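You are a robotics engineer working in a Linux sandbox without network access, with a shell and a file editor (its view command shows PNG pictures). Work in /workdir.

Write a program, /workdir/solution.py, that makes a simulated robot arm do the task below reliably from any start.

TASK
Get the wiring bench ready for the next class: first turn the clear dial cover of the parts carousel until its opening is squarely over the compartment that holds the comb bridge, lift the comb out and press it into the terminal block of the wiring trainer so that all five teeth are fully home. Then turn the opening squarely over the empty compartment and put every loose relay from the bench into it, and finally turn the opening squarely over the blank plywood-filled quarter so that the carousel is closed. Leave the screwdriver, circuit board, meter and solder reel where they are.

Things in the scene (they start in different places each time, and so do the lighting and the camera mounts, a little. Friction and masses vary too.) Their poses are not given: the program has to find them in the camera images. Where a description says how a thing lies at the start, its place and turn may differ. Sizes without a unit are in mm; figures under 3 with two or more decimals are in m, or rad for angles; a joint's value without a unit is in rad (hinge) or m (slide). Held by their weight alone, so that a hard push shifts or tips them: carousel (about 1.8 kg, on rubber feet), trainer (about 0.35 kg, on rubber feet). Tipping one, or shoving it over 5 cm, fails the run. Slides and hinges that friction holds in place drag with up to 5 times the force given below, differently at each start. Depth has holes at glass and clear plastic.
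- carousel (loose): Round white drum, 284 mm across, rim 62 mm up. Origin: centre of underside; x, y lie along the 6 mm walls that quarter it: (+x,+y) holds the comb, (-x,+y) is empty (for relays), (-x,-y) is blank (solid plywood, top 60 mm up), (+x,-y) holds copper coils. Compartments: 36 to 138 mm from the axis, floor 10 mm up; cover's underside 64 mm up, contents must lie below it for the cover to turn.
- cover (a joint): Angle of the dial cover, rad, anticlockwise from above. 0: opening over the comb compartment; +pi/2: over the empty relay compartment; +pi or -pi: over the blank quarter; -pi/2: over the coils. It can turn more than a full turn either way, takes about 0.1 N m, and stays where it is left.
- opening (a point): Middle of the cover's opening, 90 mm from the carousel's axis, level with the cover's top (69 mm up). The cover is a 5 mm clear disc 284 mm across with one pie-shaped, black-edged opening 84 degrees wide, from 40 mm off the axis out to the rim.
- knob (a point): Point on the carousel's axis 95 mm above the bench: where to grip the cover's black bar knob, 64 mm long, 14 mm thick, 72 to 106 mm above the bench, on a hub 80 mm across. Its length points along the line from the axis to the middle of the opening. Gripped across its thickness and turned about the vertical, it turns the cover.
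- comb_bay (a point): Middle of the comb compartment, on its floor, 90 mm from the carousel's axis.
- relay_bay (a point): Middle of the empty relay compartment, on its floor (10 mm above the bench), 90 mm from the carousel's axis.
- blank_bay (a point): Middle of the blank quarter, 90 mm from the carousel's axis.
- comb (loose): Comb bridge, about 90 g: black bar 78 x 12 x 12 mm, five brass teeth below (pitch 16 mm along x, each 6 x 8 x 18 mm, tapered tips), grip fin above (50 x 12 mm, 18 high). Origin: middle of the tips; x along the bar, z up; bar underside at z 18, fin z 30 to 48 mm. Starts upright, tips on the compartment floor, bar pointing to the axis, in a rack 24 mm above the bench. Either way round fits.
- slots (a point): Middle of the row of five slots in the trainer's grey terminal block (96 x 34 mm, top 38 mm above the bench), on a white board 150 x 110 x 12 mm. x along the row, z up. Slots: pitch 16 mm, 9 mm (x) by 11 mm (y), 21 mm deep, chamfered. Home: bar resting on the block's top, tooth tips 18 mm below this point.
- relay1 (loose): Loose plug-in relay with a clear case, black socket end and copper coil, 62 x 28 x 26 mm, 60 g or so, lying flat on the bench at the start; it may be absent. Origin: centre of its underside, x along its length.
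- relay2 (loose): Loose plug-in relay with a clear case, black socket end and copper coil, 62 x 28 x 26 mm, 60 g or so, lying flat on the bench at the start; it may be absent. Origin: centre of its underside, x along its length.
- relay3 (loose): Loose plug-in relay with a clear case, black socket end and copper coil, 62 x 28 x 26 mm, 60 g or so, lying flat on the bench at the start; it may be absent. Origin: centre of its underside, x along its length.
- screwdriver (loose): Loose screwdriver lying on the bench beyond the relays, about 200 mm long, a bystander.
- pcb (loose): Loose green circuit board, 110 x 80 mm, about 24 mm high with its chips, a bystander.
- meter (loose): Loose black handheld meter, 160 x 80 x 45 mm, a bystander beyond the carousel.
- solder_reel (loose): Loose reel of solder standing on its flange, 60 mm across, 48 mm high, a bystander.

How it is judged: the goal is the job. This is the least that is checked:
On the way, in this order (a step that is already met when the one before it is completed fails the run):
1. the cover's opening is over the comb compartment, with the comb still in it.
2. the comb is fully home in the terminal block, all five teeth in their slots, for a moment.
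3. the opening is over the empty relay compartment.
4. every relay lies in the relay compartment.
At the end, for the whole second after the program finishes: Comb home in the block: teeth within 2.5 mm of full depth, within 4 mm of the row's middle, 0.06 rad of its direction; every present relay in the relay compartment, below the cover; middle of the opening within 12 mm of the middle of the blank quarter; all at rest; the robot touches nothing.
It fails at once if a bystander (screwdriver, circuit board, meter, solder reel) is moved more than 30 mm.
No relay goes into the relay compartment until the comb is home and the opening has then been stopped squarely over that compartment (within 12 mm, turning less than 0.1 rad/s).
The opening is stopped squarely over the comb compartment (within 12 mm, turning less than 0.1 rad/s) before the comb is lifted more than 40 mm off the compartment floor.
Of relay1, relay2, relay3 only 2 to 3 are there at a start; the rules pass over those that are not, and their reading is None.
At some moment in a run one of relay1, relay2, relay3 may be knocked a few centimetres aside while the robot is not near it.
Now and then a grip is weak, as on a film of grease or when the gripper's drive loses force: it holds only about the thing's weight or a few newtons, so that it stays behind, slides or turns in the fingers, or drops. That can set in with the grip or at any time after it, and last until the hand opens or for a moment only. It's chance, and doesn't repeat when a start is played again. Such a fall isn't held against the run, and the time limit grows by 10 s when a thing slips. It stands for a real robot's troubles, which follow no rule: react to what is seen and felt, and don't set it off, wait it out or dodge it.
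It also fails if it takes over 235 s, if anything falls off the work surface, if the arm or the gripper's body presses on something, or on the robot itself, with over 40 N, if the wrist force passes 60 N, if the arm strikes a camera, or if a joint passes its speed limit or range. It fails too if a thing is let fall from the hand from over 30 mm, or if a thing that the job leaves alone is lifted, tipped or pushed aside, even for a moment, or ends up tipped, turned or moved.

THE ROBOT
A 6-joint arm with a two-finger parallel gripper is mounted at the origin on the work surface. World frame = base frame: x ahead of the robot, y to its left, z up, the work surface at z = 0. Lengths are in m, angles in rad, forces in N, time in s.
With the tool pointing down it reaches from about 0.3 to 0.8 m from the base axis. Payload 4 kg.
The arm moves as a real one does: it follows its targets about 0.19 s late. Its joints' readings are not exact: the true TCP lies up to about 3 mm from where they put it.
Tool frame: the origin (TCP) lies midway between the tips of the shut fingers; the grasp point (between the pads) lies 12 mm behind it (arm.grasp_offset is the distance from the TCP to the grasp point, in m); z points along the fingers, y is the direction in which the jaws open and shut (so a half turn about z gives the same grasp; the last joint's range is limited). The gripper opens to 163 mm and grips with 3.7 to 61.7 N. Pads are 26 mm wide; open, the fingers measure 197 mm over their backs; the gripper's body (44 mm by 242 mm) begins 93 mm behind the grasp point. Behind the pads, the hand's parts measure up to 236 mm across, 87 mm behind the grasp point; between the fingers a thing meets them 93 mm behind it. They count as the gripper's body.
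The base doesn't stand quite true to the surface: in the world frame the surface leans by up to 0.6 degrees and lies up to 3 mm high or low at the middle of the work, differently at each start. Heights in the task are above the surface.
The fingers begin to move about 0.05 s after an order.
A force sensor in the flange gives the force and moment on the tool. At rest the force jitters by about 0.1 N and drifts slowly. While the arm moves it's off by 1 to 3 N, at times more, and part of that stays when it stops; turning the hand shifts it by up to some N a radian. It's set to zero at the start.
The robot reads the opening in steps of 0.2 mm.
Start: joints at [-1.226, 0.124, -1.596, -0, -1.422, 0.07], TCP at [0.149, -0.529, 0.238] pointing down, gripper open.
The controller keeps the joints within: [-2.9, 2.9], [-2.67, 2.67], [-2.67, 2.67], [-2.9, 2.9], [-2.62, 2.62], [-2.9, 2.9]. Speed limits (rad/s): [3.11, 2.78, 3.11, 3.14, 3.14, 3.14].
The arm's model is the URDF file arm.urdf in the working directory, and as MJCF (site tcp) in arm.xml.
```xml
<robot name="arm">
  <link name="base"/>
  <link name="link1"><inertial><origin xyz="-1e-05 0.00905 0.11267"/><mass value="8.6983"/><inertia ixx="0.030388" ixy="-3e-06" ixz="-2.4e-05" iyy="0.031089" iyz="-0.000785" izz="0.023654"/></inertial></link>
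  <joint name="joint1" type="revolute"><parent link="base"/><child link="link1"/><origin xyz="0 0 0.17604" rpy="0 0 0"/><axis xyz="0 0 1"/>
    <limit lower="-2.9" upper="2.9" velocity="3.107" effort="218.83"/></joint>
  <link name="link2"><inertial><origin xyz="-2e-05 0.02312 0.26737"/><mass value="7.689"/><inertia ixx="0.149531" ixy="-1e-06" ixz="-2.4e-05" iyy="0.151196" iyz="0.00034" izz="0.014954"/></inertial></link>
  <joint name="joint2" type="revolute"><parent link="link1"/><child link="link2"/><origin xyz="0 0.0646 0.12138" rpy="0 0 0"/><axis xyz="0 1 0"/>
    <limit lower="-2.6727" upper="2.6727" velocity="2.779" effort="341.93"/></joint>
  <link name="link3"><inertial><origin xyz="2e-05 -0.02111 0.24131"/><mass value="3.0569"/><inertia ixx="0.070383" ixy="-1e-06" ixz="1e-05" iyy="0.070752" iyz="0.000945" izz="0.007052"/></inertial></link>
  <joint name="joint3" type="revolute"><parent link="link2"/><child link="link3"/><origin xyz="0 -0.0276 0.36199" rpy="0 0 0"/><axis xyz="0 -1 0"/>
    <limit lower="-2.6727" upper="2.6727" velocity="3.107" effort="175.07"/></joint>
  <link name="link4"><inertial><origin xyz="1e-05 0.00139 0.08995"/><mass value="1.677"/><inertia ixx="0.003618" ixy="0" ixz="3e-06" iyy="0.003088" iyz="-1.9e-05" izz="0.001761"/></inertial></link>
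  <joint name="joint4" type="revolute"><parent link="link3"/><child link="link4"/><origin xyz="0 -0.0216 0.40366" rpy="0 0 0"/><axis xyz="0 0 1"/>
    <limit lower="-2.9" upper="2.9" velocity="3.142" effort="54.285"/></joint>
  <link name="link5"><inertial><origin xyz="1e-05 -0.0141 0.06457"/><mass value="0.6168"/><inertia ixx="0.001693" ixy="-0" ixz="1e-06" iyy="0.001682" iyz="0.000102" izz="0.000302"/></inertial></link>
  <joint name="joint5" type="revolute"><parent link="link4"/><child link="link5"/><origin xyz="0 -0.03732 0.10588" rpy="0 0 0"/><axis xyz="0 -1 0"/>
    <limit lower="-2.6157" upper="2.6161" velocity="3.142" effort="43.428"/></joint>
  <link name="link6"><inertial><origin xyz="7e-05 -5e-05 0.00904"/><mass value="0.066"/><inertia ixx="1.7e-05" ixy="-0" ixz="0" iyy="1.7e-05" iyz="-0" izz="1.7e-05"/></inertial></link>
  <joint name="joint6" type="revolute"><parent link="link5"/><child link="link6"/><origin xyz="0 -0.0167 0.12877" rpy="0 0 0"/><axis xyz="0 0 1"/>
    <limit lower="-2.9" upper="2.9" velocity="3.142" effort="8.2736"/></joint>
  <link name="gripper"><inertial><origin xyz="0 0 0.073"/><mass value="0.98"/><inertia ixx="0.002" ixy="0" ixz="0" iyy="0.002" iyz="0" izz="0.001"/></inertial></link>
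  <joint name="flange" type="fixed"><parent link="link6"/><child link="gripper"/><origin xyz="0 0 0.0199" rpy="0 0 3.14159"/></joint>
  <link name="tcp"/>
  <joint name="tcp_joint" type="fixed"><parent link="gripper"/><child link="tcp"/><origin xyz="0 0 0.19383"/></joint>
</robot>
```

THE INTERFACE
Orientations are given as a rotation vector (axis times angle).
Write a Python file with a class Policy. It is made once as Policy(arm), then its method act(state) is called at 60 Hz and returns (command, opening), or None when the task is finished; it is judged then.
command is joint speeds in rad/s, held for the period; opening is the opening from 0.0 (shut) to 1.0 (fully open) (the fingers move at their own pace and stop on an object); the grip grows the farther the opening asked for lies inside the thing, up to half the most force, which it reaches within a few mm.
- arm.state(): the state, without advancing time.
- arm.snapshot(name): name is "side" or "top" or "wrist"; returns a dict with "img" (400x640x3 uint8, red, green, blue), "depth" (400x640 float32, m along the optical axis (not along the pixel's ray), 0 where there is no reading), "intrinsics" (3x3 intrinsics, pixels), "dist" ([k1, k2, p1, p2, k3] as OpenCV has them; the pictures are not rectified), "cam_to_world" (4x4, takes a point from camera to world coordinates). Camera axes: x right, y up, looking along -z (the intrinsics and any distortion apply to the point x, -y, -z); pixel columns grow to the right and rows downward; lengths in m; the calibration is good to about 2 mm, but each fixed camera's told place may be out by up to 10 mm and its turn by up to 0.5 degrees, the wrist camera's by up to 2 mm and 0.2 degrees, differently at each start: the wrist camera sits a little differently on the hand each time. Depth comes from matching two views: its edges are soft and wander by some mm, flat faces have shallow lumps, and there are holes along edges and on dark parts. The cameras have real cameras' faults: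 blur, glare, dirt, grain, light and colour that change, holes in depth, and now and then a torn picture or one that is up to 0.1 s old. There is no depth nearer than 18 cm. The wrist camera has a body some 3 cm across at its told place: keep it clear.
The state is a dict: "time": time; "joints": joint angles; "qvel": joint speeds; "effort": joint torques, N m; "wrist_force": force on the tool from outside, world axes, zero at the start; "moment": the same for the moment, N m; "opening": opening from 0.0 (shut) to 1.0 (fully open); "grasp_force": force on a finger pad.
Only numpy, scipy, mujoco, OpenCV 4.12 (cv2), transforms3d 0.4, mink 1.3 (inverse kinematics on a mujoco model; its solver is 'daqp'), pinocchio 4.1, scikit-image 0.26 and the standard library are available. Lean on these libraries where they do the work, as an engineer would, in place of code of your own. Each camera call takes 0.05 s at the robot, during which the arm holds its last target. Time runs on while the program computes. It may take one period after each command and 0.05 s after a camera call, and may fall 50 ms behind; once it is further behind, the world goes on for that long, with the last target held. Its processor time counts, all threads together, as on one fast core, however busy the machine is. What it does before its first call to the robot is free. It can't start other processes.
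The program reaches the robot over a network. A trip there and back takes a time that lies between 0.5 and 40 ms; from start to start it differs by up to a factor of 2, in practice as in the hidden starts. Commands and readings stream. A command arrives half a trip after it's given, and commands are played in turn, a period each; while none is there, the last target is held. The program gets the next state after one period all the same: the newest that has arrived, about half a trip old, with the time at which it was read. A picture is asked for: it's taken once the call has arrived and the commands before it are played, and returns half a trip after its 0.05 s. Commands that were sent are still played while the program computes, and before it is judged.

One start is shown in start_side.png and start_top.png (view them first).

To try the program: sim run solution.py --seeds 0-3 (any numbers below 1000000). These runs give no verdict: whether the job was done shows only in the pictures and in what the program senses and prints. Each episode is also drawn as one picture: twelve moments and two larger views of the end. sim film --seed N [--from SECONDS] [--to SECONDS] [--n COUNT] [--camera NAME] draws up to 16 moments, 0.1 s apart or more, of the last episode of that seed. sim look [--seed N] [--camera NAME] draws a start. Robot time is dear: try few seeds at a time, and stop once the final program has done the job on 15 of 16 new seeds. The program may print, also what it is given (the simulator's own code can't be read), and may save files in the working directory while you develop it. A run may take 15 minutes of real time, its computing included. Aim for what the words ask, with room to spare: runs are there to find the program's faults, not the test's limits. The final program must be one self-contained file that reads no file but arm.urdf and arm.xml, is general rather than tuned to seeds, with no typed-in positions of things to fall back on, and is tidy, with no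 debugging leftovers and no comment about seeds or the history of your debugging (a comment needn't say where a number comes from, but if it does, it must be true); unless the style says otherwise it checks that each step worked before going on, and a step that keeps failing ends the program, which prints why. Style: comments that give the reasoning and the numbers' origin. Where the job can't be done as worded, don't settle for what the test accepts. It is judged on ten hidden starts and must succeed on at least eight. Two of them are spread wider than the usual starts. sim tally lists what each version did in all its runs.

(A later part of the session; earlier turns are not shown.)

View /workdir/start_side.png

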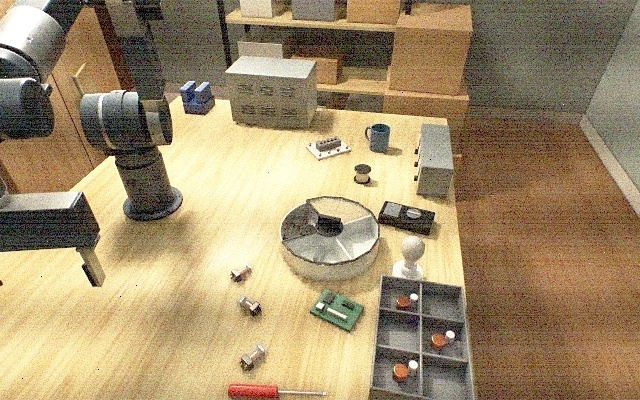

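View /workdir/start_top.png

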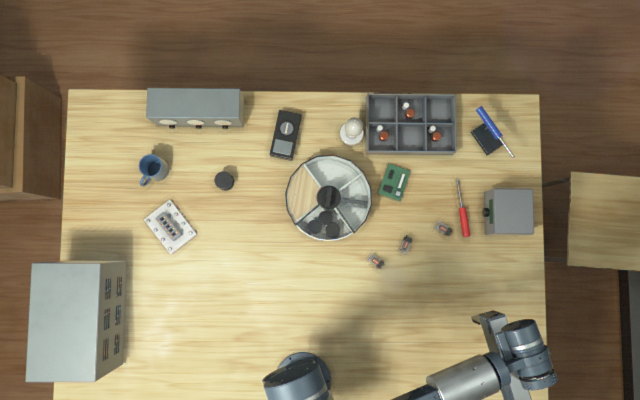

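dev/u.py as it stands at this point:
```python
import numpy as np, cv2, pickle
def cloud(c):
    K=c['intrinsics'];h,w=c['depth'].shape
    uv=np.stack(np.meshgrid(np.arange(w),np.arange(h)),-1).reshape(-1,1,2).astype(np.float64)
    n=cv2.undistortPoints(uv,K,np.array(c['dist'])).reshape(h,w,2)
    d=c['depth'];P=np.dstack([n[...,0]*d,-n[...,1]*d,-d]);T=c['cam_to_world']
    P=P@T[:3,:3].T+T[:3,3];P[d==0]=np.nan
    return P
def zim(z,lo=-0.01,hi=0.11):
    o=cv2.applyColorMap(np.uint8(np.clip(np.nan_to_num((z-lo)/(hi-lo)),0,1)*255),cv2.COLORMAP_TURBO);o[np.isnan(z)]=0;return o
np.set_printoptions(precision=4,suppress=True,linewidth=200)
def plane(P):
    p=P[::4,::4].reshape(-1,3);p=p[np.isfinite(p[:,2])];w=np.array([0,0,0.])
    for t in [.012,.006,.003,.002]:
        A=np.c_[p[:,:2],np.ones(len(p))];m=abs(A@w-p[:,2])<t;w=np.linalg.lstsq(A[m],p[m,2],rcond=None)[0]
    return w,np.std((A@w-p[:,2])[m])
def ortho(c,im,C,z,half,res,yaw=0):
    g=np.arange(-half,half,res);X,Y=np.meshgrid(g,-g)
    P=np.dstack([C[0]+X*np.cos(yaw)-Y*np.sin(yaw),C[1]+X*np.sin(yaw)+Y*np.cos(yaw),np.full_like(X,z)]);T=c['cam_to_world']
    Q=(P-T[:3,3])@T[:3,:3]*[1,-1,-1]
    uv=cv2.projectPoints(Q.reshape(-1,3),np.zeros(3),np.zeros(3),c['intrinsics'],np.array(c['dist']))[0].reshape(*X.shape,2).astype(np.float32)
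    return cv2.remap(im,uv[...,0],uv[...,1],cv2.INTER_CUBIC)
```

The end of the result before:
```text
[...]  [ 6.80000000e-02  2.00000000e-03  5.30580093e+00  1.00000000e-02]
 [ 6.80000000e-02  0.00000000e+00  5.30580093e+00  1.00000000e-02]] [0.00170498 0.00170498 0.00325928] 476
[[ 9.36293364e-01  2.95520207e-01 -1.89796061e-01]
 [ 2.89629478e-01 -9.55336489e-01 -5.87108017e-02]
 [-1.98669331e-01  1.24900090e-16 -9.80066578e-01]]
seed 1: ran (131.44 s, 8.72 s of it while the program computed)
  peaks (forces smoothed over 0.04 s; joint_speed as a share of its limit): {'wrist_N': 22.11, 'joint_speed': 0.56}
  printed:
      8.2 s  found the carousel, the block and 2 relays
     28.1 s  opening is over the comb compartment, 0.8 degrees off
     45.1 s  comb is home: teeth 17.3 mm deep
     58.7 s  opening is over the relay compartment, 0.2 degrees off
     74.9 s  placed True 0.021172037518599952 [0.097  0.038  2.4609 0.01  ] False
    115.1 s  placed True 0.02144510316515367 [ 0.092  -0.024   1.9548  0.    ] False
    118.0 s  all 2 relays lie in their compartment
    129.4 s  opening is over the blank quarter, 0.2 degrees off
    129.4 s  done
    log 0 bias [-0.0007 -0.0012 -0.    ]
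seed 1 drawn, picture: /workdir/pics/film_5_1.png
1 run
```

View /workdir/pics/film_5_1.png

```bash
cd /workdir; cat > dev/lg.py <<'E'
import sys,pickle,numpy as np
D=pickle.load(open(f'/workdir/data/r{sys.argv[1]}.pkl','rb'));L=np.array(D['L']);a,b,s=map(float,sys.argv[2:5])
print('block',D['block'],D['block_z'])
for r in L[(L[:,0]>a)&(L[:,0]<b)][::int(s)]: print('%6.2f'%r[0],'cmd %6.1f %6.1f %6.1f'%tuple(r[1:4]*1e3),'%5.2f'%r[4],'err %5.1f %5.1f z %5.1f'%(*((r[5:7]-r[1:3])*1e3),r[7]*1e3),'F %5.1f %5.1f %5.1f'%tuple(r[8:11]),'M %5.2f %5.2f %5.2f'%tuple(r[11:14]),'gap %5.1f %5.1f %4.1f'%(r[14]*1e3,r[15]*1e3,r[16]))
E
cat > dev/vw.py <<'E'
import sys;sys.path.append('/workdir/dev')
from u import *
D=pickle.load(open(f'/workdir/data/r{sys.argv[1]}.pkl','rb'));V=D['V'];print([(i,round(v['t'],1)) for i,v in enumerate(V)])
ims=[]
for i in map(int,sys.argv[2:]):
    c=V[i]['c'];im=np.uint8(np.clip(c['img'][...,::-1]*(120/c['img'].mean()),0,255)).copy();cv2.putText(im,f"{i} t={V[i]['t']:.1f}",(5,390),0,.7,(0,255,255),2);ims.append(np.hstack([im,zim(cloud(c)[...,2])]))
if ims: cv2.imwrite('/workdir/m.png',np.vstack(ims))
E
python dev/vw.py 0 8 9 14 16; python dev/lg.py 0 19 43 8
```

View /workdir/m.png

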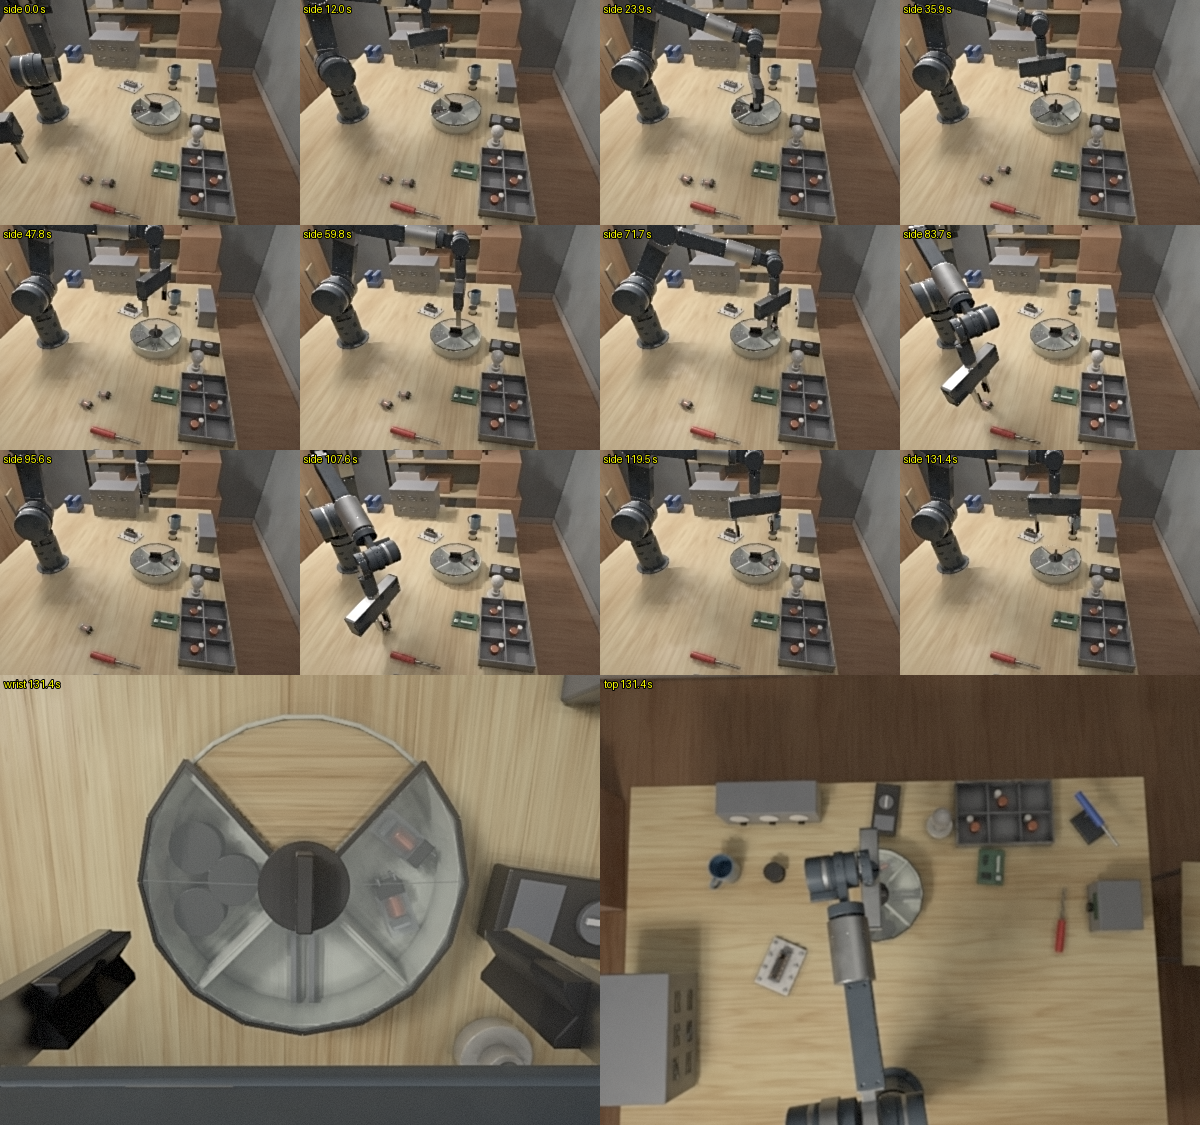

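```text
[(0, 1.9), (1, 3.9), (2, 6.1), (3, 8.2), (4, 13.2), (5, 16.7), (6, 19.6), (7, 28.1), (8, 29.7), (9, 45.1), (10, 47.6), (11, 58.7), (12, 60.4), (13, 63.6), (14, 77.9), (15, 82.3), (16, 90.4), (17, 93.5), (18, 95.7), (19, 97.9), (20, 99.9), (21, 103.9), (22, 118.0), (23, 119.8), (24, 129.4)]
block (array([0.4034244 , 0.33556005]), np.float64(2.70774558525282), np.float64(0.8393985033035278), 0.0) 0.0383615247780802
 19.02 cmd  612.6   36.3  230.0 -0.44 err  -1.2   2.6 z 230.7 F   2.1   3.9  -0.1 M -0.01 -0.03  0.07 gap 163.0 163.0  0.0
 19.15 cmd  612.6   36.3  230.0 -0.44 err  -0.7   1.3 z 231.1 F   1.9   3.9  -0.5 M  0.01  0.00  0.08 gap 163.0 163.0  0.0
 19.28 cmd  612.6   36.3  230.0 -0.44 err  -0.1   0.9 z 231.5 F   2.3   4.3  -0.3 M  0.02 -0.02  0.08 gap 163.0 163.0  0.0
 19.42 cmd  612.6   36.3  230.0 -0.44 err   0.2   0.5 z 231.2 F   2.4   4.2  -0.4 M  0.02 -0.00  0.07 gap 163.0 163.0  0.0
 19.55 cmd  612.6   36.3  230.0 -0.44 err   0.3   0.2 z 230.9 F   2.3   4.2  -0.2 M  0.02 -0.01  0.09 gap 163.0 163.0  0.0
 20.00 cmd  612.5   36.4  219.9 -0.42 err   0.6  -0.1 z 230.9 F   2.0   4.2  -0.2 M  0.02 -0.01  0.07 gap 158.8  38.0  0.0
 20.13 cmd  612.3   36.6  190.9 -0.37 err   2.9  -0.0 z 227.5 F   1.6   4.9   2.2 M  0.02 -0.03  0.08 gap 135.3  38.0  0.0
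 20.27 cmd  612.1   36.7  155.6 -0.30 err   3.1  -0.2 z 205.1 F   3.9   5.6   0.9 M  0.02 -0.01  0.08 gap 109.3  38.0  0.0
 20.40 cmd  611.9   36.9  126.6 -0.25 err   1.7  -0.5 z 171.9 F   1.4   4.2  -0.3 M  0.02 -0.01  0.08 gap  83.0  38.0  0.0
 20.53 cmd  611.8   36.9  116.5 -0.23 err   0.6  -0.7 z 140.6 F   2.9   5.5   0.6 M  0.02 -0.03  0.09 gap  56.8  38.0  0.0
 20.67 cmd  611.8   36.9  116.5 -0.23 err  -0.7  -0.9 z 122.0 F   1.9   4.9  -0.4 M  0.02 -0.01  0.10 gap  39.6  38.0  0.0
 20.80 cmd  611.8   36.9  116.5 -0.23 err   0.8  -0.7 z 119.0 F   2.0   4.6   0.4 M  0.02 -0.03  0.08 gap  38.1  38.0  0.0
 20.93 cmd  611.8   36.9  116.5 -0.23 err   1.5  -0.6 z 118.7 F   2.0   4.9   0.1 M  0.02 -0.01  0.08 gap  38.1  38.0  0.0
 21.07 cmd  611.8   36.9  116.5 -0.23 err   1.1  -0.7 z 118.0 F   2.0   5.0   0.5 M  0.02 -0.01  0.08 gap  38.1  38.0  0.0
 21.20 cmd  611.7   37.0  115.1 -0.23 err   1.0  -0.7 z 117.8 F   2.4   5.0   0.2 M  0.02 -0.01  0.09 gap  38.1  38.0  0.0
 21.33 cmd  611.5   37.2  109.8 -0.23 err   1.6  -0.9 z 117.3 F   2.3   5.1   0.7 M  0.02 -0.02  0.09 gap  38.1  38.0  0.0
 21.47 cmd  611.1   37.3  104.5 -0.23 err   1.7  -1.1 z 113.5 F   2.0   4.9   0.7 M  0.01 -0.02  0.09 gap  38.1  38.0  0.0
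 21.60 cmd  611.0   37.5   99.1 -0.23 err   0.9  -0.8 z 107.5 F   1.7   4.6   0.4 M  0.03 -0.02  0.10 gap  38.1  38.0  0.0
 21.73 cmd  611.0   37.5   93.8 -0.23 err   0.6  -0.3 z 102.0 F   2.3   4.7   1.3 M  0.03 -0.01  0.09 gap  38.1  38.0  0.0
 21.87 cmd  611.0   37.4   88.5 -0.23 err   0.7   0.0 z  96.9 F   1.8   4.7   1.1 M  0.02 -0.02  0.10 gap  38.1  38.0  0.0
 22.00 cmd  611.1   37.3   83.1 -0.23 err   0.8   0.1 z  91.6 F   2.1   5.0   0.1 M  0.02 -0.02  0.10 gap  38.1  38.0  0.0
 22.13 cmd  611.1   37.1   78.5 -0.23 err   0.7   0.2 z  86.2 F   2.4   5.5   0.0 M  0.02 -0.02  0.10 gap  38.1  38.0  0.0
 22.27 cmd  611.1   37.0   78.5 -0.23 err   0.5   0.3 z  81.3 F   3.1   5.1   0.3 M  0.02 -0.02  0.09 gap  38.1  38.0  0.0
 22.40 cmd  611.2   36.9   78.5 -0.23 err   0.3   0.4 z  79.4 F   2.0   5.5   0.6 M  0.02 -0.01  0.10 gap  38.1  38.0  0.0
 22.53 cmd  611.2   36.9   78.5 -0.23 err   0.6   0.5 z  79.4 F   2.1   5.4   0.8 M  0.03 -0.01  0.10 gap  38.1   0.0  0.0
 22.67 cmd  611.2   36.9   78.5 -0.23 err   0.7   0.5 z  79.4 F   2.2   5.3   0.6 M  0.02 -0.02  0.09 gap  19.8   0.0  0.0
 22.80 cmd  611.2   36.9   78.5 -0.23 err   0.7   0.5 z  79.4 F   1.3   1.1   1.4 M -1.06  0.15  0.06 gap  13.9   0.0 30.8
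 22.93 cmd  611.2   36.9   78.5 -0.22 err   0.7   0.5 z  79.4 F   1.5   1.1   2.4 M -1.05  0.20  0.02 gap  13.9   0.0 30.8
 23.07 cmd  611.2   36.9   78.5 -0.18 err   0.7   0.5 z  79.4 F   0.5   2.0   4.9 M -0.96  0.33 -0.29 gap  13.9   0.0 30.9
 23.20 cmd  611.2   36.9   78.5 -0.12 err   0.7   0.5 z  79.4 F   1.4   2.4   4.5 M -0.80  0.32 -0.31 gap  13.9   0.0 30.9
 23.33 cmd  611.2   36.9   78.5 -0.04 err   0.7   0.5 z  79.4 F   0.1   3.6   4.7 M -0.52  0.29 -0.32 gap  13.9   0.0 30.9
 23.47 cmd  611.2   36.9   78.5  0.06 err   0.7   0.5 z  79.4 F   1.3   4.1   4.6 M -0.40  0.22 -0.30 gap  13.9   0.0 30.9
 23.60 cmd  611.2   36.9   78.5  0.18 err   0.7   0.6 z  79.4 F   1.0   5.1   4.7 M -0.18  0.20 -0.30 gap  13.9   0.0 30.9
 23.73 cmd  611.2   36.9   78.5  0.30 err   0.7   0.6 z  79.4 F   0.2   5.7   4.1 M -0.12  0.21 -0.31 gap  13.9   0.0 30.9
 23.87 cmd  611.2   36.9   78.5  0.43 err   0.7   0.7 z  79.4 F  -0.1   7.5   5.0 M  0.12  0.31 -0.30 gap  13.9   0.0 30.9
 24.00 cmd  611.2   36.9   78.5  0.57 err   0.7   0.8 z  79.4 F  -0.2   8.8   6.2 M  0.14  0.45 -0.28 gap  13.9   0.0 30.9
 24.13 cmd  611.2   36.9   78.5  0.71 err   0.6   0.8 z  79.4 F  -3.0   8.9   8.1 M  0.30  0.72 -0.28 gap  13.9   0.0 30.9
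 24.27 cmd  611.2   36.9   78.5  0.85 err   0.6   0.9 z  79.4 F  -3.7   9.4   9.5 M  0.50  1.08 -0.29 gap  13.9   0.0 31.0
 24.40 cmd  611.2   36.9   78.5  0.99 err   0.6   0.9 z  79.4 F  -6.4   9.5   9.9 M  0.45  1.51 -0.29 gap  13.9   0.0 31.0
 24.53 cmd  611.2   36.9   78.5  1.12 err   0.5   1.0 z  79.4 F  -9.1  11.0  11.9 M  0.64  2.02 -0.29 gap  13.9   0.0 31.0
 24.67 cmd  611.2   36.9   78.5  1.24 err   0.5   1.0 z  79.4 F -10.0  11.9  12.5 M  0.68  2.02 -0.27 gap  13.9   0.0 31.1
 24.80 cmd  611.2   36.9   78.5  1.34 err   0.4   1.1 z  79.4 F -10.5  11.5  12.7 M  0.66  2.11 -0.28 gap  13.9   0.0 31.1
 24.93 cmd  611.2   36.9   78.5  1.43 err   0.3   1.1 z  79.4 F -11.0  12.4  13.1 M  0.84  2.20 -0.29 gap  13.9   0.0 31.1
 25.07 cmd  611.2   36.9   78.5  1.51 err   0.3   1.1 z  79.4 F -11.9  11.4  14.0 M  0.77  2.26 -0.28 gap  13.9   0.0 31.1
 25.20 cmd  611.2   36.9   78.5  1.55 err   0.2   1.1 z  79.4 F -12.4  11.1  13.3 M  0.57  2.19 -0.32 gap  13.9   0.0 31.1
 25.33 cmd  611.2   36.9   78.5  1.58 err   0.2   1.1 z  79.4 F -13.3  11.3  13.4 M  0.62  2.32 -0.27 gap  13.9   0.0 31.1
 25.47 cmd  611.2   36.9   78.5  1.58 err   0.2   1.1 z  79.4 F -13.8  11.1  13.6 M  0.65  2.34 -0.27 gap  13.9   0.0 31.1
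 25.60 cmd  611.2   36.9   78.5  1.58 err   0.2   1.1 z  79.4 F -13.8  11.5  13.8 M  0.65  2.41 -0.27 gap  13.9   0.0 31.1
 25.73 cmd  611.2   36.9   78.5  1.58 err   0.2   1.1 z  79.4 F -12.9  11.3  13.2 M  0.66  2.30 -0.28 gap  13.9   0.0 31.1
 25.87 cmd  611.2   36.9   78.5  1.58 err   0.2   1.1 z  79.4 F -13.3  11.8  13.1 M  0.65  2.31 -0.27 gap  13.9  38.0 31.1
 26.00 cmd  611.2   36.9   78.5  1.58 err   0.6   1.1 z  79.1 F  -4.3   9.1   0.3 M  0.05  0.03  0.10 gap  26.0  38.0  0.0
 26.13 cmd  611.2   36.9   78.5  1.58 err   0.5   1.1 z  78.9 F  -4.4   8.9   0.0 M  0.05  0.02  0.11 gap  37.2  38.0  0.0
 26.27 cmd  611.2   36.9   78.5  1.58 err   0.5   1.1 z  78.9 F  -4.2   8.9   0.2 M  0.04  0.02  0.11 gap  37.9  38.0  0.0
 26.40 cmd  611.2   36.9   85.5  1.58 err   0.6   1.1 z  78.9 F  -4.1   9.2   0.1 M  0.05  0.02  0.10 gap  38.1  38.0  0.0
 26.53 cmd  611.2   36.9  105.4  1.58 err  -1.3   0.5 z  79.8 F  -5.1   8.4  -1.4 M  0.05  0.02  0.11 gap  38.1  38.0  0.0
 26.67 cmd  611.2   36.9  128.8  1.58 err  -2.3   0.2 z  94.2 F  -5.3   9.4  -1.5 M  0.04  0.04  0.11 gap  38.1  38.0  0.0
 26.80 cmd  611.2   36.9  146.2  1.58 err   0.9   0.3 z 120.1 F  -5.7   8.5   0.6 M  0.04  0.02  0.10 gap  38.1  38.0  0.0
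 26.93 cmd  611.2   36.9  152.0  1.58 err   2.2   0.4 z 141.0 F  -5.3   9.7   1.0 M  0.03  0.03  0.12 gap  38.1 163.0  0.0
 27.07 cmd  611.4   36.9  171.9  1.58 err   1.0   0.2 z 150.5 F  -4.8   9.5  -0.1 M  0.04  0.02  0.12 gap  53.2 163.0  0.0
 27.20 cmd  611.6   36.9  201.1  1.58 err  -1.3  -0.1 z 162.9 F  -4.8   9.2  -1.1 M  0.03  0.03  0.11 gap  78.6 163.0  0.0
 27.33 cmd  611.8   36.9  224.8  1.58 err  -0.3   0.0 z 188.9 F  -4.5   9.3  -0.5 M  0.04  0.02  0.12 gap 104.8 163.0  0.0
 27.47 cmd  611.8   36.9  230.0  1.58 err   1.3   0.2 z 215.4 F  -5.4   8.9  -0.4 M  0.04  0.03  0.12 gap 131.0 163.0  0.0
 27.60 cmd  611.8   36.9  230.0  1.58 err   1.8   0.3 z 228.1 F  -4.5   9.4   0.5 M  0.04  0.03  0.12 gap 156.6 163.0  0.0
 27.73 cmd  611.8   36.9  230.0  1.58 err   0.2  -0.0 z 229.1 F  -4.9   9.3  -0.3 M  0.05  0.04  0.13 gap 162.6 163.0  0.0
 27.87 cmd  611.8   36.9  230.0  1.58 err  -0.1  -0.1 z 229.5 F  -4.9   9.7  -0.3 M  0.05  0.01  0.12 gap 163.0 163.0  0.0
 28.00 cmd  611.8   36.9  230.0  1.58 err   0.2  -0.0 z 230.1 F  -4.8   9.5   0.0 M  0.05  0.02  0.11 gap 163.0 163.0  0.0
 28.48 cmd  611.8   34.2  228.0  1.58 err   0.5   2.7 z 230.8 F  -4.6   9.1  -0.1 M  0.04  0.03  0.12 gap 163.0 163.0  0.0
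 28.62 cmd  612.1   15.2  214.4  1.58 err   0.4  19.8 z 230.8 F  -5.4  10.1  -0.1 M  0.09  0.06  0.12 gap 163.0 163.0  0.0
 28.75 cmd  612.5  -15.4  192.4  1.58 err   2.5  37.7 z 224.7 F  -5.4  10.1   2.2 M  0.11  0.01  0.12 gap 163.0 163.0  0.0
 28.88 cmd  613.0  -49.8  167.6  1.58 err   1.2  46.1 z 205.0 F  -4.0   9.0   2.1 M  0.08  0.03  0.12 gap 163.0 163.0  0.0
 29.02 cmd  613.4  -80.4  145.6  1.58 err   0.7  44.5 z 181.0 F  -4.1   9.4  -0.3 M  0.04  0.02  0.12 gap 163.0 163.0  0.0
 29.15 cmd  613.7  -99.4  132.0  1.58 err   0.4  31.9 z 158.0 F  -4.9   9.2  -0.2 M  0.03  0.02  0.12 gap 163.0 163.0  0.0
 29.28 cmd  613.7 -102.1  130.0  1.58 err   0.0  11.2 z 140.5 F  -5.5   8.7  -0.5 M -0.02  0.02  0.13 gap 163.0 163.0  0.0
 29.42 cmd  613.7 -102.1  130.0  1.58 err   0.1   2.1 z 133.0 F  -4.7   9.5  -0.4 M  0.02  0.03  0.12 gap 163.0 163.0  0.0
 29.55 cmd  613.7 -102.1  130.0  1.58 err   1.0   1.0 z 132.4 F  -4.8   9.9   0.6 M  0.06  0.02  0.13 gap 163.0 163.0  0.0
 29.68 cmd  613.7 -101.9  130.0  1.58 err   1.3   0.6 z 132.3 F  -4.5   9.8   0.2 M  0.06  0.03  0.12 gap 163.0  28.0  0.0
 29.98 cmd  613.5  -89.3  130.0  1.59 err   0.9 -12.6 z 131.0 F  -5.0   9.6   0.3 M  0.06  0.02  0.12 gap 153.8  28.0  0.0
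 30.11 cmd  613.2  -67.9  130.0  1.59 err   0.4 -28.5 z 129.2 F  -5.3   8.1   0.5 M -0.02  0.02  0.12 gap 128.9  28.0  0.0
 30.24 cmd  613.0  -53.3  130.0  1.60 err   0.1 -24.6 z 128.5 F  -5.0   9.4   0.4 M  0.05  0.03  0.11 gap 102.8  28.0  0.0
 30.38 cmd  612.9  -52.6  125.6  1.60 err   0.6  -7.6 z 130.4 F  -4.2   9.8   0.6 M  0.11  0.03  0.12 gap  76.5  28.0  0.0
 30.51 cmd  612.9  -52.6  110.3  1.60 err   1.7  -1.3 z 129.4 F  -4.5   9.2   0.7 M  0.08  0.02  0.12 gap  50.3  28.0  0.0
 30.64 cmd  612.9  -52.6   91.5  1.60 err   2.3  -0.7 z 119.7 F  -5.2   9.6   1.7 M  0.06  0.02  0.13 gap  30.2  28.0  0.0
 30.77 cmd  612.9  -52.6   77.2  1.60 err   0.9  -0.6 z 100.3 F  -7.1   9.0   0.7 M  0.07  0.03  0.12 gap  28.2  28.0  0.0
 30.91 cmd  612.9  -52.6   74.1  1.60 err  -0.4  -0.5 z  83.0 F  -4.4   9.1  -0.2 M  0.04  0.02  0.11 gap  28.0  28.0  0.0
 31.04 cmd  612.9  -52.6   74.1  1.60 err  -0.4  -0.2 z  75.8 F  -5.4   8.9  -0.2 M  0.06  0.04  0.12 gap  28.0  28.0  0.0
 31.18 cmd  612.9  -52.6   74.1  1.60 err   0.8  -0.1 z  75.6 F  -5.3   9.4   0.4 M  0.05  0.02  0.13 gap  28.0  28.0  0.0
 31.31 cmd  612.9  -52.6   74.1  1.60 err   1.2  -0.1 z  75.6 F  -5.5   8.9   0.3 M  0.05  0.02  0.13 gap  28.0  28.0  0.0
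 31.44 cmd  612.6  -52.5   69.5  1.60 err   1.4  -0.1 z  75.2 F  -5.4   9.0   0.7 M  0.05  0.03  0.13 gap  28.0  28.0  0.0
 31.57 cmd  612.3  -52.5   64.8  1.60 err   1.8  -0.1 z  72.8 F  -5.3   9.1   0.4 M  0.05  0.02  0.13 gap  28.0  28.0  0.0
 31.71 cmd  612.1  -52.5   60.1  1.60 err   1.2  -0.1 z  67.8 F  -5.5   9.4   0.1 M  0.05  0.03  0.13 gap  28.0  28.0  0.0
 31.84 cmd  612.1  -52.5   55.5  1.60 err   0.7  -0.1 z  62.7 F  -5.2   9.1   1.0 M  0.05  0.02  0.12 gap  28.0  28.0  0.0
 31.98 cmd  612.2  -52.5   50.8  1.60 err   0.7  -0.1 z  58.2 F  -5.1   9.8   0.7 M  0.07  0.02  0.12 gap  28.0  28.0  0.0
 32.11 cmd  612.2  -52.5   46.1  1.60 err   0.8  -0.1 z  53.6 F  -5.1   9.1   0.2 M  0.05  0.02  0.13 gap  28.0  28.0  0.0
 32.24 cmd  612.2  -52.5   41.5  1.60 err   0.8  -0.1 z  48.9 F  -5.2   8.5   0.8 M  0.05  0.03  0.11 gap  28.0  28.0  0.0
 32.38 cmd  612.2  -52.4   36.8  1.60 err   0.8  -0.2 z  44.2 F  -4.9  10.2   0.5 M  0.06  0.02  0.13 gap  28.0  28.0  0.0
 32.51 cmd  612.2  -52.4   34.1  1.60 err   0.8  -0.2 z  39.6 F  -5.2   9.1   0.8 M  0.06  0.03  0.12 gap  28.0  28.0  0.0
 32.64 cmd  612.2  -52.5   34.1  1.60 err   0.5   0.1 z  35.9 F  -4.8   9.2   0.1 M  0.05  0.03  0.12 gap  28.0  28.0  0.0
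 32.77 cmd  612.3  -52.5   34.1  1.60 err   0.5   0.1 z  35.0 F  -5.6   9.5   0.7 M  0.05  0.02  0.12 gap  28.0  28.0  0.0
 32.91 cmd  612.3  -52.5   34.1  1.60 err   0.7   0.1 z  35.1 F  -5.2   9.3   0.8 M  0.06  0.02  0.12 gap  23.8   0.0  0.0
 33.04 cmd  612.3  -52.5   34.1  1.60 err   0.8   0.1 z  35.0 F  -5.3   9.0   0.2 M  0.06  0.04  0.12 gap  11.9   0.0 30.9
 33.17 cmd  612.3  -52.5   34.2  1.60 err   0.7   0.1 z  35.0 F  -5.3   9.0   0.6 M  0.07  0.04  0.13 gap  11.9   0.0 30.8
 33.31 cmd  612.3  -52.5   36.3  1.60 err   0.8   0.1 z  35.0 F  -5.3   8.9   0.5 M  0.06  0.03  0.13 gap  11.9   0.0 30.8
 33.44 cmd  612.3  -52.5   40.3  1.60 err   0.7   0.1 z  35.0 F  -5.3   9.3   0.2 M  0.06  0.04  0.13 gap  11.9   0.0 30.8
 33.58 cmd  612.3  -52.5   45.1  1.60 err  -1.0   0.2 z  36.1 F  -5.4   9.2  -0.6 M  0.04  0.03  0.12 gap  11.9   0.0 30.8
 33.71 cmd  612.3  -52.5   49.7  1.60 err  -1.3   0.2 z  41.2 F  -4.5  10.4  -1.3 M  0.03  0.04  0.11 gap  11.9   0.0 30.8
 33.84 cmd  612.3  -52.5   53.0  1.60 err   0.3   0.1 z  47.9 F  -5.2   9.9  -0.7 M  0.03  0.02  0.13 gap  11.9   0.0 30.8
 33.98 cmd  612.3  -52.5   54.2  1.60 err   0.9   0.1 z  52.3 F  -4.6   8.4  -1.4 M  0.03  0.03  0.12 gap  11.9   0.0 30.9
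 34.11 cmd  612.3  -52.5   60.6  1.60 err   0.7   0.1 z  54.4 F  -5.1   9.2  -1.6 M  0.04  0.02  0.11 gap  11.9   0.0 30.9
 34.24 cmd  612.3  -52.5   74.6  1.60 err  -0.1   0.2 z  58.1 F  -5.4   9.0  -1.1 M  0.05  0.03  0.12 gap  11.9   0.0 30.8
 34.38 cmd  612.3  -52.5   93.3  1.60 err   0.0   0.2 z  69.5 F  -5.7   8.5  -1.6 M  0.05  0.02  0.13 gap  11.9   0.0 30.8
 34.51 cmd  612.3  -52.5  113.3  1.60 err   0.8   0.1 z  87.1 F  -4.3   9.9  -1.3 M  0.04  0.03  0.12 gap  11.9   0.0 30.9
 34.64 cmd  612.3  -52.5  131.6  1.60 err   1.3   0.1 z 106.8 F  -4.9   9.1  -0.1 M  0.04  0.03  0.12 gap  11.9   0.0 30.8
 34.77 cmd  612.3  -52.5  144.9  1.60 err   1.4   0.1 z 125.4 F  -5.4   8.3  -1.2 M  0.03  0.04  0.13 gap  11.9   0.0 30.8
 34.91 cmd  612.3  -52.5  150.0  1.60 err   1.4   0.1 z 140.2 F  -4.7   8.7  -0.4 M  0.04  0.04  0.12 gap  11.9   0.0 30.8
 35.04 cmd  609.8  -47.9  150.0  1.61 err   3.8  -4.5 z 148.2 F  -4.8   9.1  -1.1 M  0.04  0.02  0.12 gap  11.9   0.0 30.8
 35.17 cmd  602.7  -34.8  150.0  1.65 err  10.2 -16.1 z 151.1 F  -4.5   7.8  -0.6 M -0.01 -0.02  0.12 gap  11.9   0.0 30.8
 35.31 cmd  591.8  -14.5  150.0  1.71 err  14.8 -26.3 z 151.4 F  -3.8   8.0  -0.7 M  0.00 -0.01  0.11 gap  11.9   0.0 30.8
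 35.44 cmd  577.7   11.7  150.0  1.78 err  18.3 -34.3 z 150.7 F  -4.5   9.5   0.1 M  0.00  0.01  0.11 gap  11.9   0.0 30.8
 35.58 cmd  561.1   42.6  150.0  1.87 err  22.5 -41.0 z 151.2 F  -5.7   7.7  -0.6 M  0.01  0.02  0.10 gap  11.9   0.0 30.8
 35.71 cmd  542.6   76.9  150.0  1.97 err  25.7 -46.5 z 151.5 F  -5.4   6.4   0.7 M  0.02  0.02  0.11 gap  11.9   0.0 30.8
 35.84 cmd  523.0  113.4  150.0  2.07 err  27.8 -50.3 z 151.6 F  -5.8   8.5  -1.1 M  0.02  0.03  0.09 gap  11.9   0.0 30.8
 35.98 cmd  502.8  150.9  150.0  2.18 err  29.0 -52.4 z 151.7 F  -7.2   7.5   0.7 M  0.04  0.03  0.09 gap  11.9   0.0 30.8
 36.11 cmd  482.8  188.1  150.0  2.29 err  29.1 -52.7 z 151.8 F  -7.7   5.4  -0.9 M  0.04  0.04  0.09 gap  11.9   0.0 30.8
 36.24 cmd  463.6  223.6  150.0  2.39 err  28.3 -51.2 z 151.8 F  -7.7   7.2  -0.9 M  0.04  0.04  0.07 gap  11.9   0.0 30.8
 36.38 cmd  446.0  256.4  150.0  2.48 err  26.5 -48.0 z 151.8 F  -7.2   4.1   0.7 M  0.04  0.05  0.07 gap  11.9   0.0 30.8
 36.51 cmd  430.6  285.1  150.0  2.56 err  23.6 -42.9 z 151.7 F  -8.2   5.5  -0.3 M  0.04  0.06  0.05 gap  11.9   0.0 30.8
 36.64 cmd  418.0  308.5  150.0  2.63 err  19.0 -36.5 z 151.7 F  -9.1   5.2  -0.2 M  0.05  0.03  0.05 gap  11.9   0.0 30.8
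 36.77 cmd  408.9  325.4  150.0  2.68 err  13.0 -28.7 z 150.9 F  -7.1   5.6  -1.2 M  0.05  0.05  0.04 gap  11.9   0.0 30.8
 36.91 cmd  404.1  334.4  150.0  2.70 err   7.5 -17.9 z 151.0 F  -8.6   4.1  -0.1 M  0.07  0.07  0.04 gap  11.9   0.0 30.8
 37.04 cmd  403.4  335.6  147.5  2.71 err   2.7  -6.2 z 151.0 F  -8.6   4.3  -0.5 M  0.07  0.06  0.04 gap  11.9   0.0 30.8
 37.17 cmd  403.4  335.6  131.5  2.71 err   1.0  -1.3 z 149.3 F  -8.4   4.6  -0.7 M  0.00  0.09  0.03 gap  11.9   0.0 30.8
 37.31 cmd  403.4  335.6  109.5  2.71 err   3.3   2.0 z 141.1 F  -7.7   5.7   0.3 M  0.06  0.02  0.04 gap  11.9   0.0 30.8
 37.44 cmd  403.4  335.6   92.2  2.71 err   1.7   0.8 z 119.9 F  -8.4   4.7   0.6 M  0.03  0.06  0.03 gap  11.9   0.0 30.8
 37.58 cmd  403.4  335.6   88.4  2.71 err  -0.1  -0.6 z  99.2 F  -7.5   4.9  -1.1 M  0.03  0.05  0.03 gap  11.9   0.0 30.8
 37.71 cmd  403.4  335.6   88.4  2.71 err  -0.2  -0.6 z  90.4 F  -8.6   5.0  -0.9 M  0.03  0.06  0.04 gap  11.9   0.0 30.8
 37.84 cmd  403.4  335.6   88.4  2.71 err   0.8   0.6 z  89.9 F  -8.3   4.7  -0.0 M  0.03  0.04  0.03 gap  11.9   0.0 30.8
 37.98 cmd  403.4  335.6   88.4  2.71 err   0.9   0.8 z  89.8 F  -8.3   5.2  -0.3 M  0.02  0.04  0.02 gap  11.9   0.0 30.8
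 38.11 cmd  403.2  335.4   86.8  2.71 err   0.9   0.8 z  89.4 F  -8.4   4.9  -0.5 M  0.02  0.05  0.03 gap  11.9   0.0 30.8
 38.24 cmd  403.0  335.2   85.2  2.71 err   1.1   1.0 z  88.7 F  -7.8   4.8  -0.6 M  0.03  0.04  0.03 gap  11.9   0.0 30.8
 38.38 cmd  402.9  335.1   83.6  2.71 err   1.0   0.9 z  87.2 F  -7.6   4.3   0.2 M  0.02  0.04  0.03 gap  11.9   0.0 30.8
 38.51 cmd  402.8  335.0   82.0  2.71 err   0.8   0.6 z  85.2 F  -7.9   4.6  -0.4 M  0.03  0.05  0.03 gap  11.9   0.0 30.8
 38.64 cmd  402.8  335.0   80.4  2.71 err   0.6   0.5 z  83.4 F  -7.8   5.0  -0.3 M  0.03  0.05  0.02 gap  11.9   0.0 30.8
 38.77 cmd  402.8  335.0   78.8  2.71 err   0.6   0.5 z  81.8 F  -7.9   5.3   0.3 M  0.03  0.05  0.02 gap  11.9   0.0 30.8
 38.91 cmd  402.8  335.0   77.2  2.71 err   0.6   0.5 z  80.2 F  -8.1   4.9  -0.1 M  0.03  0.05  0.03 gap  11.9   0.0 30.8
 39.04 cmd  402.8  335.0   75.6  2.71 err   0.6   0.5 z  78.6 F  -7.8   5.2   0.1 M  0.03  0.05  0.04 gap  11.9   0.0 30.8
 39.17 cmd  402.8  335.1   74.0  2.71 err   0.6   0.5 z  77.0 F  -8.1   5.2   0.3 M  0.04  0.06  0.02 gap  11.9   0.0 30.8
 39.31 cmd  402.8  335.1   72.4  2.71 err   0.6   0.5 z  75.4 F  -8.4   5.0  -0.1 M  0.03  0.05  0.03 gap  11.9   0.0 30.8
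 39.44 cmd  402.8  335.1   70.8  2.71 err   0.6   0.5 z  73.8 F  -8.6   4.9  -0.3 M  0.03  0.05  0.03 gap  11.9   0.0 30.8
 39.58 cmd  402.8  335.1   69.2  2.71 err   0.6   0.5 z  72.2 F  -8.3   5.0  -0.2 M  0.03  0.05  0.03 gap  11.9   0.0 30.8
 39.71 cmd  402.8  335.1   67.6  2.71 err   0.6   0.5 z  70.6 F  -8.5   4.8  -0.1 M  0.03  0.05  0.03 gap  11.9   0.0 30.9
 39.84 cmd  402.8  335.0   66.0  2.71 err   0.5   0.6 z  69.0 F  -8.6   5.1  -0.5 M  0.03  0.05  0.03 gap  11.9   0.0 30.8
 39.98 cmd  402.9  335.0   64.4  2.71 err   0.5   0.6 z  67.4 F  -8.5   4.3   0.0 M  0.02  0.05  0.04 gap  11.9   0.0 30.9
 40.11 cmd  402.9  335.0   62.8  2.71 err   0.4   0.7 z  65.8 F  -8.6   4.6  -0.3 M  0.03  0.05  0.03 gap  11.9   0.0 30.9
 40.24 cmd  402.9  335.0   61.2  2.71 err   0.4   0.7 z  64.2 F  -8.2   5.1   0.1 M  0.03  0.06  0.04 gap  11.9   0.0 30.9
 40.38 cmd  402.9  334.9   59.6  2.71 err   0.4   0.7 z  62.6 F  -8.4   5.0   0.2 M  0.03  0.06  0.03 gap  11.9   0.0 30.8
 40.51 cmd  403.0  334.9   58.0  2.71 err   0.4   0.8 z  61.0 F  -8.2   5.1  -0.3 M  0.02  0.06  0.03 gap  11.9   0.0 30.8
 40.64 cmd  403.0  334.9   56.4  2.71 err   0.4   0.8 z  59.4 F  -7.8   4.8  -0.1 M  0.03  0.06  0.03 gap  11.9   0.0 30.8
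 40.77 cmd  403.0  334.9   54.8  2.71 err   0.3   0.8 z  57.8 F  -8.2   5.1  -0.2 M  0.03  0.04  0.03 gap  11.9   0.0 30.9
 40.91 cmd  403.0  334.8   53.2  2.71 err   0.3   0.8 z  56.2 F  -7.8   5.1   0.4 M  0.03  0.05  0.03 gap  11.9   0.0 30.8
 41.04 cmd  403.0  334.8   51.6  2.71 err   0.3   0.9 z  54.6 F  -7.9   5.0   0.2 M  0.03  0.05  0.03 gap  11.9   0.0 30.8
 41.17 cmd  403.1  334.8   50.0  2.71 err   0.3   0.9 z  53.0 F  -7.7   4.5  -0.3 M  0.03  0.04  0.03 gap  11.9   0.0 30.8
 41.31 cmd  403.1  334.8   48.4  2.71 err   0.3   0.9 z  51.4 F  -7.6   5.0   0.1 M  0.03  0.05  0.02 gap  11.9   0.0 30.8
 41.44 cmd  403.1  334.7   46.8  2.71 err   0.3   0.9 z  49.8 F  -8.5   4.7   0.6 M  0.04  0.06  0.04 gap  11.9   0.0 30.9
 41.58 cmd  403.1  334.7   45.2  2.71 err   0.2   1.0 z  48.2 F  -8.6   4.8   0.3 M  0.03  0.05  0.04 gap  11.9   0.0 30.9
 41.71 cmd  403.1  334.7   43.6  2.71 err   0.3   1.0 z  46.7 F  -8.6   3.5   8.6 M -0.16  0.32  0.07 gap  11.9   0.0 30.8
 41.84 cmd  403.1  334.7   46.5  2.71 err   0.4   1.1 z  46.5 F  -9.9   1.8  22.8 M -0.38  0.80  0.04 gap  11.9   0.0 30.8
 41.98 cmd  403.1  334.7   46.5  2.71 err   0.4   1.1 z  46.5 F  -9.9   1.9  23.0 M -0.38  0.81  0.04 gap  11.9   0.0 30.8
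 42.11 cmd  403.1  334.7   46.5  2.71 err   0.4   1.1 z  46.5 F -10.1   1.9  23.0 M -0.38  0.81  0.05 gap  11.9   0.0 30.9
 42.24 cmd  403.1  334.7   46.5  2.71 err   0.4   1.1 z  46.5 F -10.2   1.8  22.7 M -0.38  0.80  0.04 gap  11.9   0.0 30.8
 42.38 cmd  403.1  334.7   46.5  2.71 err   0.2   1.0 z  46.2 F  -7.8   5.3   1.9 M  0.09  0.00  0.03 gap  16.1  27.9  0.0
 42.51 cmd  403.1  334.7   46.5  2.71 err   0.1   0.9 z  46.2 F  -8.0   5.1   0.8 M  0.03  0.04  0.03 gap  27.0  27.9  0.0
 42.64 cmd  403.1  334.7   46.5  2.71 err   0.1   0.9 z  46.2 F  -8.4   4.9   0.4 M  0.03  0.06  0.04 gap  27.8  27.9  0.0
 42.77 cmd  403.1  334.7   47.3  2.71 err   0.1   0.9 z  46.2 F  -8.6   4.9   0.2 M  0.03  0.05  0.02 gap  27.8  27.9  0.0
 42.91 cmd  403.1  334.7   52.7  2.71 err  -0.0   0.4 z  46.8 F  -8.4   5.0  -0.0 M  0.03  0.04  0.04 gap  27.8  27.9  0.0
```

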